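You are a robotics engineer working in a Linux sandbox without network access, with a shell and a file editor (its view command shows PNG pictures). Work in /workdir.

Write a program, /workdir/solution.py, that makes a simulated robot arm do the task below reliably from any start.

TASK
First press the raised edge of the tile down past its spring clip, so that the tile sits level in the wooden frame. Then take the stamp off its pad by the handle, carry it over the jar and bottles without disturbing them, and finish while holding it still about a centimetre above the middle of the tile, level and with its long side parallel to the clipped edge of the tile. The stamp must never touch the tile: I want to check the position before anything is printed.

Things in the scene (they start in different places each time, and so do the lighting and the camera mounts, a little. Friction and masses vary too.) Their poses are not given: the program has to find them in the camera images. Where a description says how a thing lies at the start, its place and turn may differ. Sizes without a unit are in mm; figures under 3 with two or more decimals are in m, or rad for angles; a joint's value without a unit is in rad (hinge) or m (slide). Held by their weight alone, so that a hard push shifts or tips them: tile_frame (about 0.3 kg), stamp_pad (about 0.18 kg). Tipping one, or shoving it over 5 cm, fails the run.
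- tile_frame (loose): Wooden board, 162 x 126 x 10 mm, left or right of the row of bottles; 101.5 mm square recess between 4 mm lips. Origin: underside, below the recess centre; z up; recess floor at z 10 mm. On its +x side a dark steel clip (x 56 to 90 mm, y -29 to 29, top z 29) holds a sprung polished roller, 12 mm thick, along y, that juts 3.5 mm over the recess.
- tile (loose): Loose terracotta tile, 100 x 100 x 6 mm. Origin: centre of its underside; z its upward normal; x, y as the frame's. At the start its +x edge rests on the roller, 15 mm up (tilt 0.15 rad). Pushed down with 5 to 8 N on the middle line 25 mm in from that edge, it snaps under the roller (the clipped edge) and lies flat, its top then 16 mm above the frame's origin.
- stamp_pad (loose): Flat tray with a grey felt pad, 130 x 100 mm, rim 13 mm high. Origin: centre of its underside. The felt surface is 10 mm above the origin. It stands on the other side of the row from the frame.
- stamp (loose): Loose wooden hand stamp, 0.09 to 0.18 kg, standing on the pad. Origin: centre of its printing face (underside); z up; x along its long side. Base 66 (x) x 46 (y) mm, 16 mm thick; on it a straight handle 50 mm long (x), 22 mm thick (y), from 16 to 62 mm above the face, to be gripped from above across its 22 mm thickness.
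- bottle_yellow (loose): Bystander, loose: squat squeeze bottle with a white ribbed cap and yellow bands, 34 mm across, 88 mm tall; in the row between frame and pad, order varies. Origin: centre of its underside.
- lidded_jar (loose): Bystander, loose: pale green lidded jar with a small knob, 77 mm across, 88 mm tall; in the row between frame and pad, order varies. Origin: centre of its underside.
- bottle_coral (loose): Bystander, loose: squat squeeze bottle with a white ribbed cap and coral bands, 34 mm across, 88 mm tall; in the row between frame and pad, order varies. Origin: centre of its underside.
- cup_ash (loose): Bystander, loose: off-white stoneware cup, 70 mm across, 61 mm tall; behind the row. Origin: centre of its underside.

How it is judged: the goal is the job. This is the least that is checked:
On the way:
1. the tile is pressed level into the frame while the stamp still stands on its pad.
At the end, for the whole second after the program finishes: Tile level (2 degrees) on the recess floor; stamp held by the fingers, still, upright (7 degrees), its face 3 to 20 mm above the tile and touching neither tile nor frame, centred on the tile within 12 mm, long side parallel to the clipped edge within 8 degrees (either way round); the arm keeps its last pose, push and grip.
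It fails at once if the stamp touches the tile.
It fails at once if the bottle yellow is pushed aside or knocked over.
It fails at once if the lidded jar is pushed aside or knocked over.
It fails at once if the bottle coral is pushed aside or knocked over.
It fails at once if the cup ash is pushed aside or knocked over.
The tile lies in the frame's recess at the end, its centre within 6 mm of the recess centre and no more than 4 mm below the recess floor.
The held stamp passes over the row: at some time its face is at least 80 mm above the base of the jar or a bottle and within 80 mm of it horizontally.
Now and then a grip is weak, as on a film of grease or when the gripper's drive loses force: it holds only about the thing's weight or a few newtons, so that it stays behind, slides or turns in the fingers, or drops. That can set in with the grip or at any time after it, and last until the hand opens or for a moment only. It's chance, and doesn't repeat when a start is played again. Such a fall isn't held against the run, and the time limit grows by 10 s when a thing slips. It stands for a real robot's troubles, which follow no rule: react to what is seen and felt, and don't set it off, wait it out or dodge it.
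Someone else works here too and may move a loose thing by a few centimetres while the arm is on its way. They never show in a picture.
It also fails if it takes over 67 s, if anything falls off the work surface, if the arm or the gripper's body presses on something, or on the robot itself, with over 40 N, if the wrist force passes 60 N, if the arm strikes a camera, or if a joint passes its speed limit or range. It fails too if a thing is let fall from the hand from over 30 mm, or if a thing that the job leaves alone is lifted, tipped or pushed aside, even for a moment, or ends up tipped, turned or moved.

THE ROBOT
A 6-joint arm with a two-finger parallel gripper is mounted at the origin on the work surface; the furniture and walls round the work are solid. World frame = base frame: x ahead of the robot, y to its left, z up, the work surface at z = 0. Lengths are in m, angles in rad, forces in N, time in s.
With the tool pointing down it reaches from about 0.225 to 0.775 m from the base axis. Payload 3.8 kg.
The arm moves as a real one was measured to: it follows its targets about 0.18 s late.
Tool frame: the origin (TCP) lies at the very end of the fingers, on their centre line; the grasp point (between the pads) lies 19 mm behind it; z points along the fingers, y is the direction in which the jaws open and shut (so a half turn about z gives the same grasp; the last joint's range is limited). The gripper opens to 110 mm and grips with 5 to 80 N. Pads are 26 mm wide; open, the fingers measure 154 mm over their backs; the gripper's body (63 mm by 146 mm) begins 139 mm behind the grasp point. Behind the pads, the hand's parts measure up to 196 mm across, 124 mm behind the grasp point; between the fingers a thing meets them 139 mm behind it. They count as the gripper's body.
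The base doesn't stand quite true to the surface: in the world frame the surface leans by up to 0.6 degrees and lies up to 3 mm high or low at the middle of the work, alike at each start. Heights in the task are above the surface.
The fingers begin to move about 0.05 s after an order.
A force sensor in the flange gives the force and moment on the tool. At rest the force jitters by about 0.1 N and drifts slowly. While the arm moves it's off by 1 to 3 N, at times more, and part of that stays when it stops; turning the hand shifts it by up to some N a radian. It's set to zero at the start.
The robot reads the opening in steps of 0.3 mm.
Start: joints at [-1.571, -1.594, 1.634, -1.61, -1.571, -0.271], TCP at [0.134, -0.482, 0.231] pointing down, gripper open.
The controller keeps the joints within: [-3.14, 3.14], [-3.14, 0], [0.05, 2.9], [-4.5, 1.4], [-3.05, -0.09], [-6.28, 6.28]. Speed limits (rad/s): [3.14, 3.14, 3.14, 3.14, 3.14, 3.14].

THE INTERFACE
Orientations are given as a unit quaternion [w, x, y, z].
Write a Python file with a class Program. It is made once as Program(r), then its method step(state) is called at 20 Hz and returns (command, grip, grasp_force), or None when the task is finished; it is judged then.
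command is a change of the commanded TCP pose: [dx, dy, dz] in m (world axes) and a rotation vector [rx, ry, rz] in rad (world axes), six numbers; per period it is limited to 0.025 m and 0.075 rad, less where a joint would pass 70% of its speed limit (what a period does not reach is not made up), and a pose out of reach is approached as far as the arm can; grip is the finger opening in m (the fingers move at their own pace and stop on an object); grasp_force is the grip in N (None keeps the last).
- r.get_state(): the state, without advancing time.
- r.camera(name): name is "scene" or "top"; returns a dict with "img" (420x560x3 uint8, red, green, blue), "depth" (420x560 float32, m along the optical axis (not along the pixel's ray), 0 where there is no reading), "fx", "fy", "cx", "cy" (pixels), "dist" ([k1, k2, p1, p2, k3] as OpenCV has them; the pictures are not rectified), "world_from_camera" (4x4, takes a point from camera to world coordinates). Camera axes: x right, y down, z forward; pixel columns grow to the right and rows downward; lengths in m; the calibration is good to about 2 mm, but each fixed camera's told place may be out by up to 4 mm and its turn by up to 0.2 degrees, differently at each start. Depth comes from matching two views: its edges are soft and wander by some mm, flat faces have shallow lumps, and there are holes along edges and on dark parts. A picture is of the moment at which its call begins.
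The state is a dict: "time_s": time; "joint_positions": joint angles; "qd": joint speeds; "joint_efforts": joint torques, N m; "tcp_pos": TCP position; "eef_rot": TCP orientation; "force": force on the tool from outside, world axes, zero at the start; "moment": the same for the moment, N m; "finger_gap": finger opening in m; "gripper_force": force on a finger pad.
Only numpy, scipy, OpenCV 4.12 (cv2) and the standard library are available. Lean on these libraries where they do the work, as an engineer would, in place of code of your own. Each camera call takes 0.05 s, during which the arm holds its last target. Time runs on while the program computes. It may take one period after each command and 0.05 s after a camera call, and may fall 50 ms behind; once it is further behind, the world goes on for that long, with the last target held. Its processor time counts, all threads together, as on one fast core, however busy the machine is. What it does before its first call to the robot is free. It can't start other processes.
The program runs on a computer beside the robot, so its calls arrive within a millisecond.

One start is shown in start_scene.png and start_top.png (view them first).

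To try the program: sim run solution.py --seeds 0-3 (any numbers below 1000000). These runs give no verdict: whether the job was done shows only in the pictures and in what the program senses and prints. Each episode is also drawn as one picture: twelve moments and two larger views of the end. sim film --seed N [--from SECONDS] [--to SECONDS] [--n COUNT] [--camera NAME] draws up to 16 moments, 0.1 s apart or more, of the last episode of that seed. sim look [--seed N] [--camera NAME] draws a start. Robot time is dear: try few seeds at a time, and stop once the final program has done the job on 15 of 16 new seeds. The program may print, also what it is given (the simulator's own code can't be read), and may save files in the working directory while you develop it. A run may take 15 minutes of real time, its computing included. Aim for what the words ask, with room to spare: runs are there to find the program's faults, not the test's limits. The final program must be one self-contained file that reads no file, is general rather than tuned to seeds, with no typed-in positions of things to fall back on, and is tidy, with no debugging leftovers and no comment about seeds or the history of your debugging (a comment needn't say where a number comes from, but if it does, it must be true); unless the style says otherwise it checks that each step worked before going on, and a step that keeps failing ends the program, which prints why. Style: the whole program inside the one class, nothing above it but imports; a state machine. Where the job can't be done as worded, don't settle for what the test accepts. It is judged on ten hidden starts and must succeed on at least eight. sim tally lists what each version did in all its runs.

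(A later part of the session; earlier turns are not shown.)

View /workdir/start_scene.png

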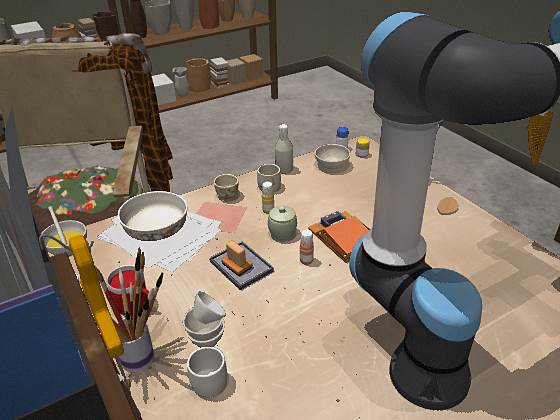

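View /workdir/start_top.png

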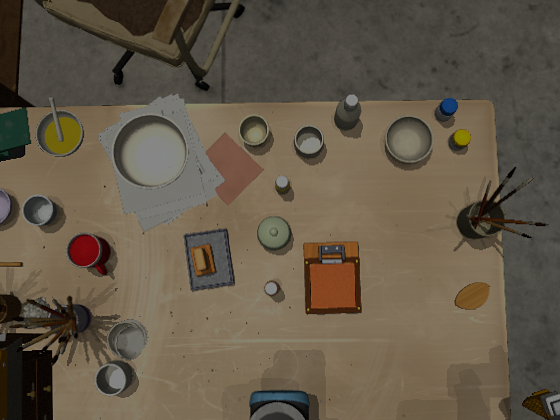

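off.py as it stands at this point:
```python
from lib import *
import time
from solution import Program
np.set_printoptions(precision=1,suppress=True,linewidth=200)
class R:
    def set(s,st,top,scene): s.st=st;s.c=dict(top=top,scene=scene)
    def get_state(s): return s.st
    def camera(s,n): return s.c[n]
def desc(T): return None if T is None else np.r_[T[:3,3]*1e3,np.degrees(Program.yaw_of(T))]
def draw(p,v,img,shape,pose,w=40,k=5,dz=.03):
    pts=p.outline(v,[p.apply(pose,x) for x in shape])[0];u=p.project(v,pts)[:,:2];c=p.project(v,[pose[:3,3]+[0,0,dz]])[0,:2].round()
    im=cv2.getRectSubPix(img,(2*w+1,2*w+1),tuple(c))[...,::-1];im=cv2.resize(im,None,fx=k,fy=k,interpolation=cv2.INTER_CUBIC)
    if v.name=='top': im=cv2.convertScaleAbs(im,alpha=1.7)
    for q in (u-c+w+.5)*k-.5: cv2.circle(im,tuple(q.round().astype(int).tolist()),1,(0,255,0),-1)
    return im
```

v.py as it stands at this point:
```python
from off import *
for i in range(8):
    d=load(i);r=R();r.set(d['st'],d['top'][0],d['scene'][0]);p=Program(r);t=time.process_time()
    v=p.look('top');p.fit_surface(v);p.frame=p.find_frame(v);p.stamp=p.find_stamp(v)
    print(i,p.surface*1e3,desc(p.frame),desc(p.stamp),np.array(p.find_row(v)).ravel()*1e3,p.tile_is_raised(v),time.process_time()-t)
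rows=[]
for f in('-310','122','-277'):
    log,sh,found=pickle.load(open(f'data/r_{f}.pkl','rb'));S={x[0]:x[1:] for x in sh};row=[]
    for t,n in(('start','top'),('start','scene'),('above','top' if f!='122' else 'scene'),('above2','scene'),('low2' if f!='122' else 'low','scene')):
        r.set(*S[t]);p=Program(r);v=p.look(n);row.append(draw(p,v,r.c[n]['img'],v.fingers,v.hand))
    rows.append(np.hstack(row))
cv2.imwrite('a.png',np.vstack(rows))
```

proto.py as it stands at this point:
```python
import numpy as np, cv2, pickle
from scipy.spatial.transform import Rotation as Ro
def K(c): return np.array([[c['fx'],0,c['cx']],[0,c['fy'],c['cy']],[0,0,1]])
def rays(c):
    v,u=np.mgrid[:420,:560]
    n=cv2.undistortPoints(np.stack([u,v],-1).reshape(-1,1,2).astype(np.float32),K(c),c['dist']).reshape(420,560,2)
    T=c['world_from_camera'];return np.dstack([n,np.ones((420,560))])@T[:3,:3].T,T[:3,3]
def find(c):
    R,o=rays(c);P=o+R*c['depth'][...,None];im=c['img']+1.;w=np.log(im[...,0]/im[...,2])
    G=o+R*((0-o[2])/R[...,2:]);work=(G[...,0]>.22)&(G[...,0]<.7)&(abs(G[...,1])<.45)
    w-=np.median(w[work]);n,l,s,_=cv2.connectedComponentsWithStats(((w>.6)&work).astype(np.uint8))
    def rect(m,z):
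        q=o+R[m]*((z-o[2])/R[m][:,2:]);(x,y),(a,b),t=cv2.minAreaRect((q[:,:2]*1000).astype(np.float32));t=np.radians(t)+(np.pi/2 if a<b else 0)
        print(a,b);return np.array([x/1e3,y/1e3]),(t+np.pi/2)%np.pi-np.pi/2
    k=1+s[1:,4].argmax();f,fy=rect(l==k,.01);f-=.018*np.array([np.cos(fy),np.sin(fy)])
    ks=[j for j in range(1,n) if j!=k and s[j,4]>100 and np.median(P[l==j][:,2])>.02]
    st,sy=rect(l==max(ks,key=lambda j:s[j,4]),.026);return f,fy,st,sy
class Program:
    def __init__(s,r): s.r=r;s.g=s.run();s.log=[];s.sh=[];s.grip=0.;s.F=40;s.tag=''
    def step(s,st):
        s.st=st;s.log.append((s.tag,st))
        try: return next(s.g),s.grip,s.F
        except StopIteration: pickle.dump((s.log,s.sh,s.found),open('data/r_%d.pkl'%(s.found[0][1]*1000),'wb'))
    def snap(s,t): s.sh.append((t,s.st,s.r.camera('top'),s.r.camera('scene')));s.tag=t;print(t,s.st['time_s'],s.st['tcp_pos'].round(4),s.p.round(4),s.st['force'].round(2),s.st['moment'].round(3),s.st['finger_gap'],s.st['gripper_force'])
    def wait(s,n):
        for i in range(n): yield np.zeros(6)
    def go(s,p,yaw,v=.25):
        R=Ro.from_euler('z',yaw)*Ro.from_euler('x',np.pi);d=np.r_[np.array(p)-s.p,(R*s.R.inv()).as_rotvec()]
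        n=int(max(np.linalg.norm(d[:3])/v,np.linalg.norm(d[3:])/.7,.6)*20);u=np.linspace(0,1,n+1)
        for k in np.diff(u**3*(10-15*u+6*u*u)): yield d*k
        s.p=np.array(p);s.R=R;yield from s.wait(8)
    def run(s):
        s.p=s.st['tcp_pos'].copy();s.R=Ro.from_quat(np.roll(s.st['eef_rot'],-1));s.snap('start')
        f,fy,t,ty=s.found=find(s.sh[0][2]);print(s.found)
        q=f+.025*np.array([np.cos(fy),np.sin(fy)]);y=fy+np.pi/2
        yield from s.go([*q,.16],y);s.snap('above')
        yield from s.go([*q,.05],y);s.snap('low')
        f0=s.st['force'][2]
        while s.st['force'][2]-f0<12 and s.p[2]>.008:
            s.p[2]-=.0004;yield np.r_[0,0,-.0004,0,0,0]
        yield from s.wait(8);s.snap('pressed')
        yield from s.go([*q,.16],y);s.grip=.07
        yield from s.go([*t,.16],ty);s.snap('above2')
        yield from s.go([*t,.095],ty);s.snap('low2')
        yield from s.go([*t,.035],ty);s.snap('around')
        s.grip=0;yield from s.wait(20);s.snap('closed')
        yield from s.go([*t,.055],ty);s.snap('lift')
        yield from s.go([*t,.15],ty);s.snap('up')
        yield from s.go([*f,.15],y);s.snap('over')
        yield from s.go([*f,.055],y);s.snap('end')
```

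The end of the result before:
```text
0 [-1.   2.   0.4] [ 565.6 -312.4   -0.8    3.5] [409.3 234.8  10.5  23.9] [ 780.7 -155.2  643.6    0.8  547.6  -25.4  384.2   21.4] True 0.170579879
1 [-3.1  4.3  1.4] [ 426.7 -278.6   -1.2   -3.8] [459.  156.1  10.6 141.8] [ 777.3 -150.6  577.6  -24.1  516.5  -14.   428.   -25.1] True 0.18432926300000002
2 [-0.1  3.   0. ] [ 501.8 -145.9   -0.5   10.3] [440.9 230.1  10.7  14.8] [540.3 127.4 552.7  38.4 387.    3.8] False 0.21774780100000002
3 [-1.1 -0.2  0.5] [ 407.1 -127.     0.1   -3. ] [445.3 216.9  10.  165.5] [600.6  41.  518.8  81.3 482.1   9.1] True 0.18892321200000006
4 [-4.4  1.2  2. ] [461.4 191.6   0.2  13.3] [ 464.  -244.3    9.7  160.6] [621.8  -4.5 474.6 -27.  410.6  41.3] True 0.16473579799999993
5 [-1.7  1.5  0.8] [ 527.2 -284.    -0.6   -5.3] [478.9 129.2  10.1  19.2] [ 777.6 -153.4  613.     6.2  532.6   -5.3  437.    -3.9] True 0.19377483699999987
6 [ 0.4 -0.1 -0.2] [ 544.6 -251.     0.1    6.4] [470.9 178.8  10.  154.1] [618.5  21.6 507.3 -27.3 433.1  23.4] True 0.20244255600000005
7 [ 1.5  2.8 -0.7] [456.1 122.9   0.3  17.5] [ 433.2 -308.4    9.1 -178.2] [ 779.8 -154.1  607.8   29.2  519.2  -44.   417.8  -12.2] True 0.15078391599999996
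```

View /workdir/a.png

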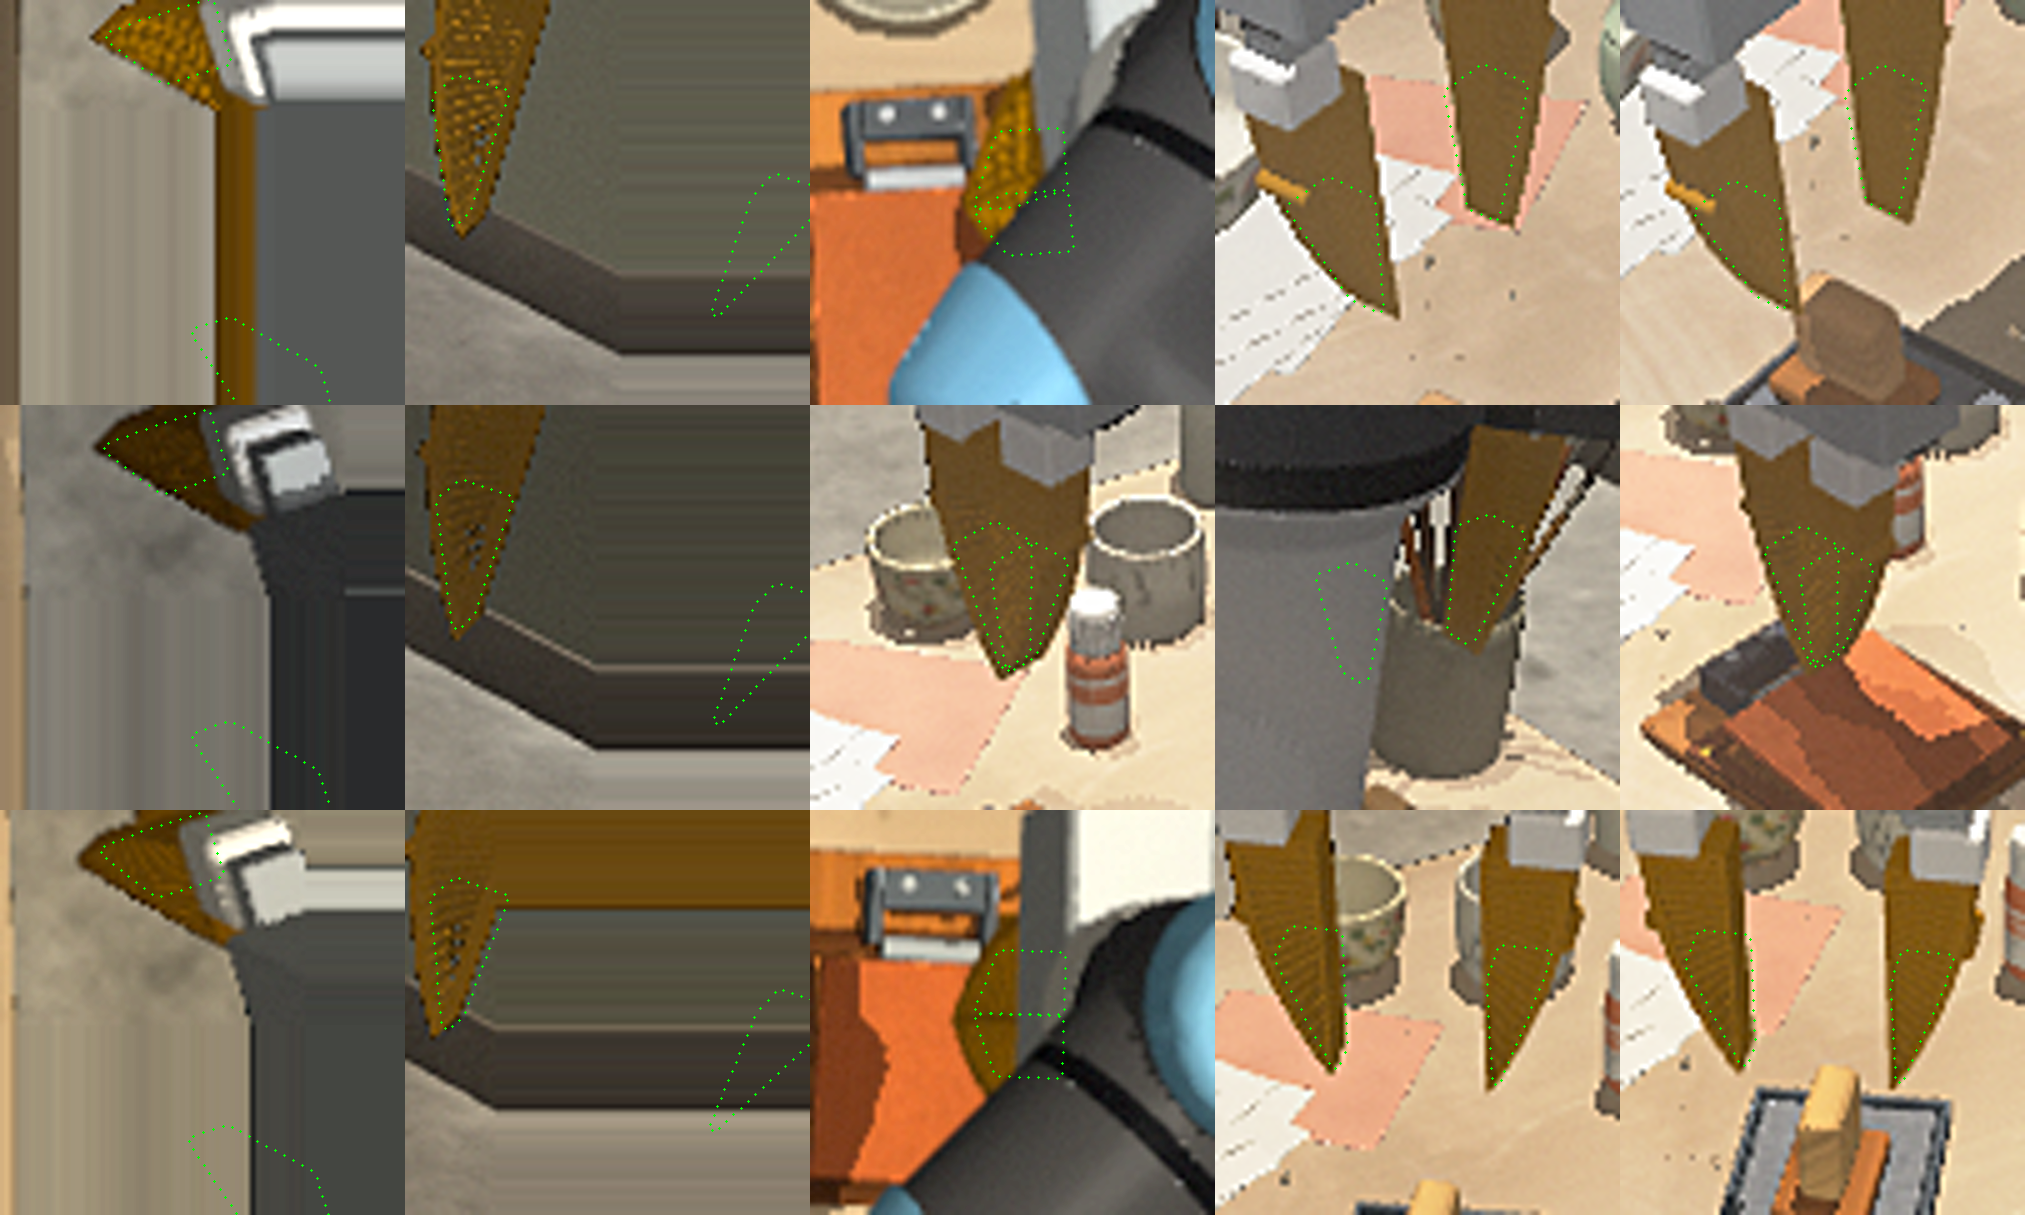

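```bash
cd /workdir; python3 - <<'E'
s=open('proto.py').read()
s=s[:s.index("        f,fy,t,ty=s.found")]+'''        s.found=[[0,0.999]]
        for P,ys in(([.33,-.40,.15],[90,45,0,-45,-90]),([.42,.18,.15],[-90,-45,0,45,90])):
            for y in ys:
                s.grip=0;yield from s.go(P,np.radians(y));s.snap('c')
                s.grip=.048;yield from s.wait(6);s.snap('o')
'''
open('cal.py','w').write(s)
E
sim run cal.py --seeds 2 | grep -v '^    [co] '
cat > v.py <<'E'
from off import *
from scipy.optimize import minimize
log,sh,_=pickle.load(open('data/r_999.pkl','rb'));r=R();p=Program(r);V=[]
for i,x in enumerate(sh[1:]):
    r.set(*x[1:]);n='top' if i<10 else 'scene';v=p.look(n);v.gap=x[1]['finger_gap'];v.img=r.c[n]['img'];v.c0=v.camera.copy();V.append(v)
def shape(v):
    v.fingers=p.finger_shape(v.gap);return [np.vstack(v.fingers)] if v.gap<.01 else v.fingers
def cost(x,b):
    x=x/1e3;p.SECTIONS=((0,x[0],abs(x[1])+1e-4),(.06,x[2],x[3]));c=0
    for v in V:
        v.camera[:3,3]=v.c0[:3,3]+v.c0[:3,:2]@(x[4:6] if v.name=='top' else x[6:8])
        s,vis=p.edge_support(v,shape(v),v.hand,np.zeros((1,3)),b,True);c-=s[vis].mean() if vis.sum()>5 else .5
    return c
x=np.array([9,1,16,25,0,0,0,0.])
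for b in(1.4,.8): x=minimize(cost,x,args=(b,),method='Nelder-Mead',options=dict(initial_simplex=x+np.vstack([np.zeros(8),2*np.eye(8)]),maxfev=500)).x;print(x,cost(x,b))
I=[]
for v in V:
    v.camera=v.c0.copy();p.camera_shift={};p.grip=0 if v.gap<.01 else .048
    F=[];f0=Program.fit;p.fit=lambda *a,**k:(F.append(f0(p,*a,**k)),F[-1])[1]
    p.calibrate(v);print(v.name,round(v.gap,3),F[0].visible,F[0].match,(v.hand-F[0].pose)[:3,3]*1e3);I.append(draw(p,v,v.img,shape(v),v.hand))
cv2.imwrite('a.png',np.vstack([np.hstack(I[k:k+10:2]) for k in(0,1,10,11)]))
for i in range(8):
    d=load(i);r.set(d['st'],d['top'][0],d['scene'][0]);p=Program(r);v=p.look('top');p.fit_surface(v);p.frame=p.find_frame(v)
    xy,h=p.relief(v);l=(xy-p.frame[:2,3])@p.frame[:2,:2];print(np.nanmedian(h[(abs(l[...,0]-.03)<.012)&(abs(l[...,1])<.04)]))
E
OMP_NUM_THREADS=1 python3 v.py
```

View /workdir/a.png

```text
seed 2: stopped at 21.10 s: the program stopped with an error, or used up its computing time (21.1 s)
  peaks (forces smoothed over 0.04 s; joint_speed as a share of its limit): {'wrist_N': 2.05, 'joint_speed': 0.42}
  printed:
    Traceback (most recent call last):
      File "/workdir/cal.py", line 22, in step
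        try: return next(s.g),s.grip,s.F
                    ~~~~^^^^^
    StopIteration
    
    During handling of the above exception, another exception occurred:
    
    Traceback (most recent call last):
      File "/workdir/cal.py", line 23, in step
        except StopIteration: pickle.dump((s.log,s.sh,s.found),open('data/r_%d.pkl'%(s.found[0][1]*1000),'wb'))
                              ~~~~~~~~~~~^^^^^^^^^^^^^^^^^^^^^^^^^^^^^^^^^^^^^^^^^^^^^^^^^^^^^^^^^^^^^^^^^^^^^^
    OSError: [Errno 27] File too large
    start 0.0 [ 0.1338 -0.4818  0.2311] [ 0.1338 -0.4818  0.2311] [0. 0. 0.] [-0.     0.002  0.001] 0.11051000000000001 0.0
seed 2 drawn, picture: /workdir/pics/film_12_2.png
1 run
Traceback (most recent call last):
  File "/workdir/v.py", line 3, in <module>
    log,sh,_=pickle.load(open('data/r_999.pkl','rb'));r=R();p=Program(r);V=[]
             ~~~~~~~~~~~^^^^^^^^^^^^^^^^^^^^^^^^^^^^^
_pickle.UnpicklingError: pickle data was truncated
```

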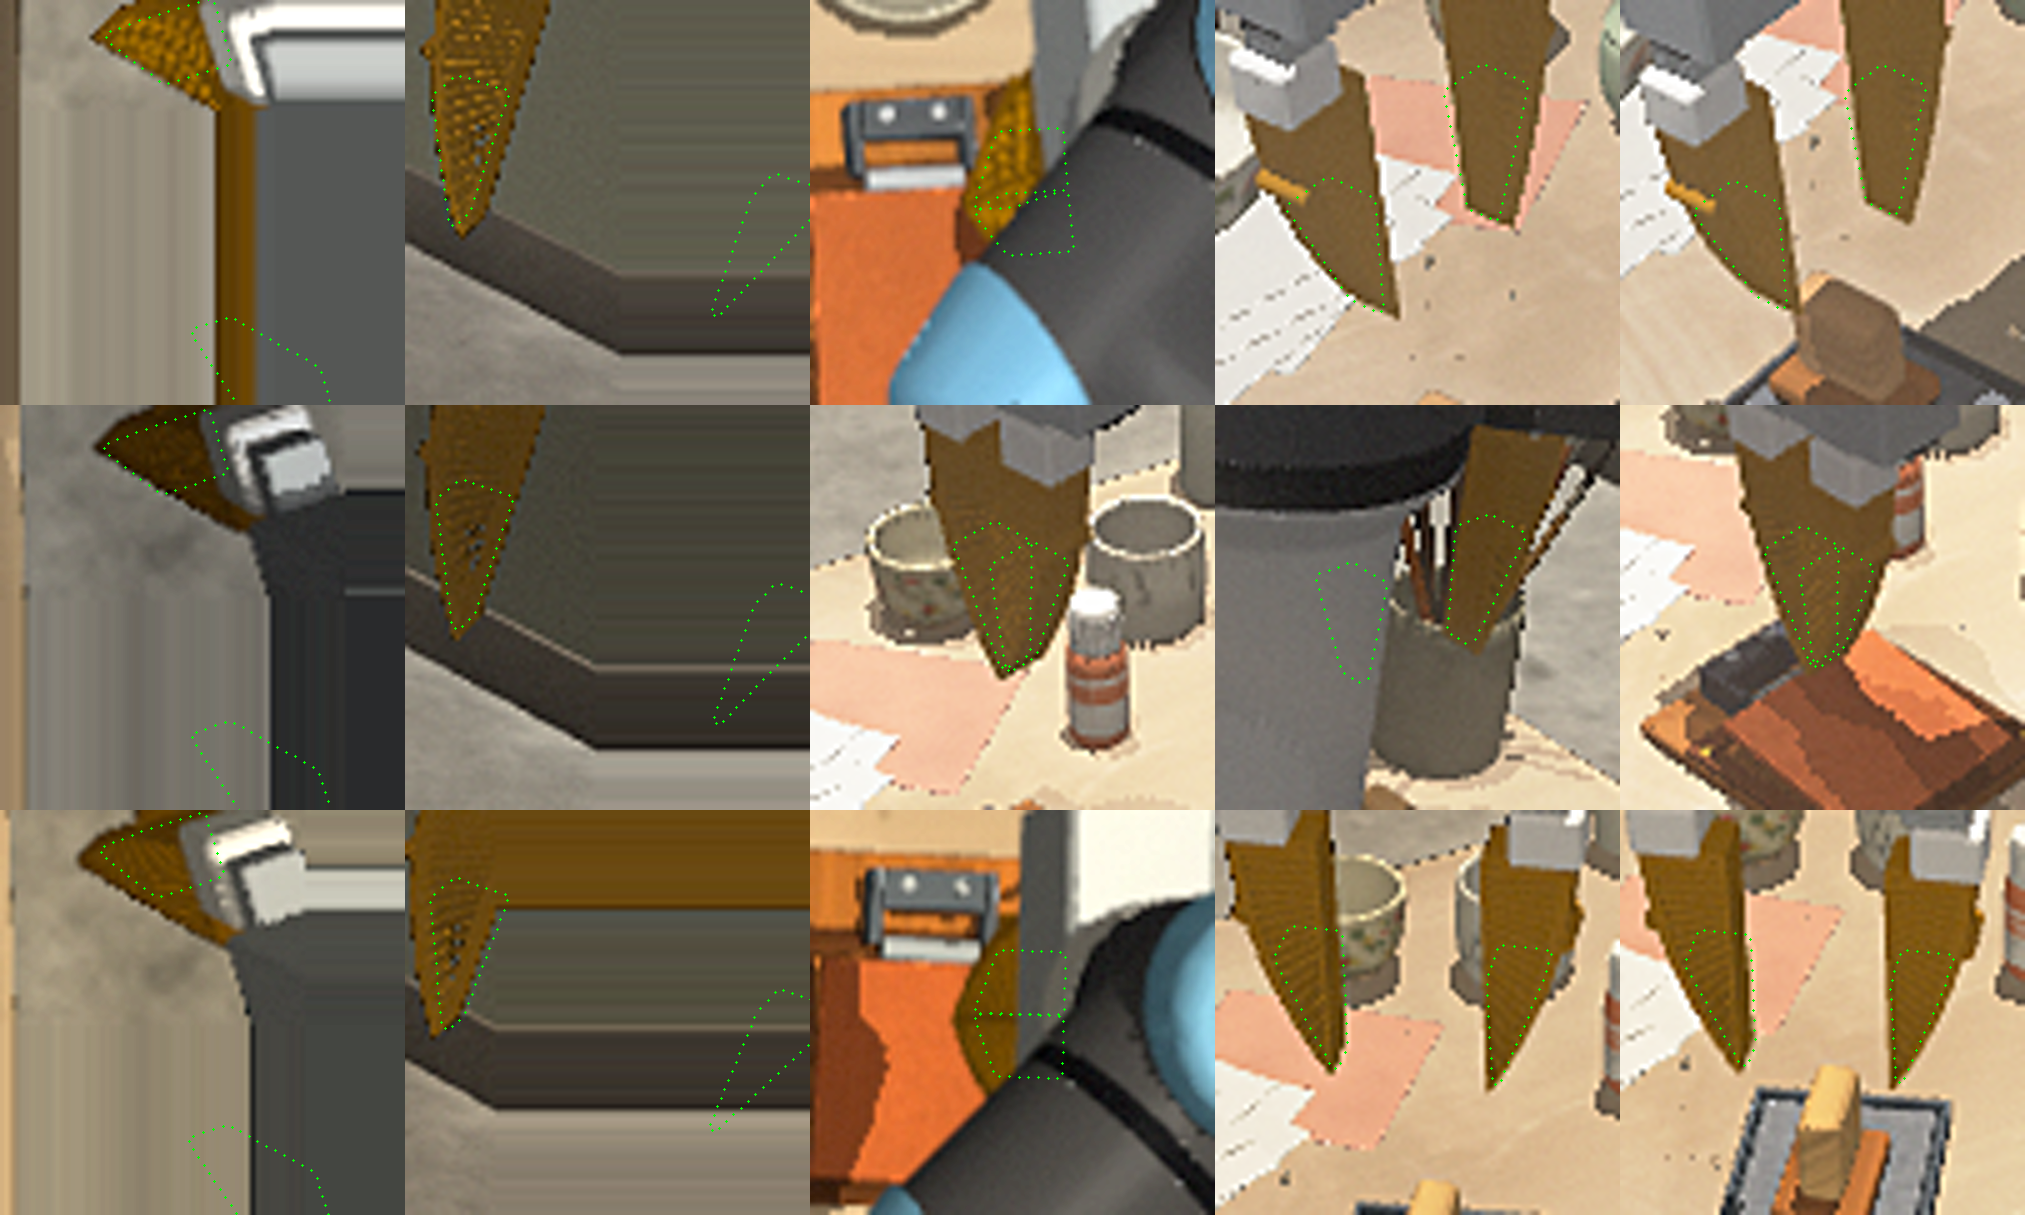

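```bash
cd /workdir; python3 - <<'E'
import pickle
u=pickle._Unpickler(open('data/r_999.pkl','rb'))
try:u.load()
except Exception as e: print(repr(e))
sh=[v for v in u.memo.values() if isinstance(v,tuple) and len(v)==4 and isinstance(v[0],str) and v[0] in('start','c','o')];print(len(sh))
pickle.dump((0,sh,0),open('data/cal.pkl','wb'))
E
sed -i 's/r_999/cal/; s/^cv2.imwrite(.a.png.,np.vstack(\[np.hstack(I/I+=[I[0]*0]*(20-len(I));&/' v.py;OMP_NUM_THREADS=1 python3 v.py
```

View /workdir/a.png

```text
EOFError()
20
Traceback (most recent call last):
  File "/workdir/v.py", line 15, in <module>
    for b in(1.4,.8): x=minimize(cost,x,args=(b,),method='Nelder-Mead',options=dict(initial_simplex=x+np.vstack([np.zeros(8),2*np.eye(8)]),maxfev=500)).x;print(x,cost(x,b))
                        ~~~~~~~~^^^^^^^^^^^^^^^^^^^^^^^^^^^^^^^^^^^^^^^^^^^^^^^^^^^^^^^^^^^^^^^^^^^^^^^^^^^^^^^^^^^^^^^^^^^^^^^^^^^^^^^^^^^^^^^^^^^^^^^
  File "/workdir/v.py", line 12, in cost
    s,vis=p.edge_support(v,shape(v),v.hand,np.zeros((1,3)),b,True);c-=s[vis].mean() if vis.sum()>5 else .5
          ~~~~~~~~~~~~~~^^^^^^^^^^^^^^^^^^^^^^^^^^^^^^^^^^^^^^^^^^
  File "/workdir/solution.py", line 446, in edge_support
    for a, b in zip(moved.T, self.project(view, points).T))
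                             ~~~~~~~~~~~~^^^^^^^^^^^^^^
  File "/workdir/solution.py", line 267, in project
    return np.c_[pixels[:, 0], local[:, 2]]
                 ~~~~~~^^^^^^
TypeError: 'NoneType' object is not subscriptable
```

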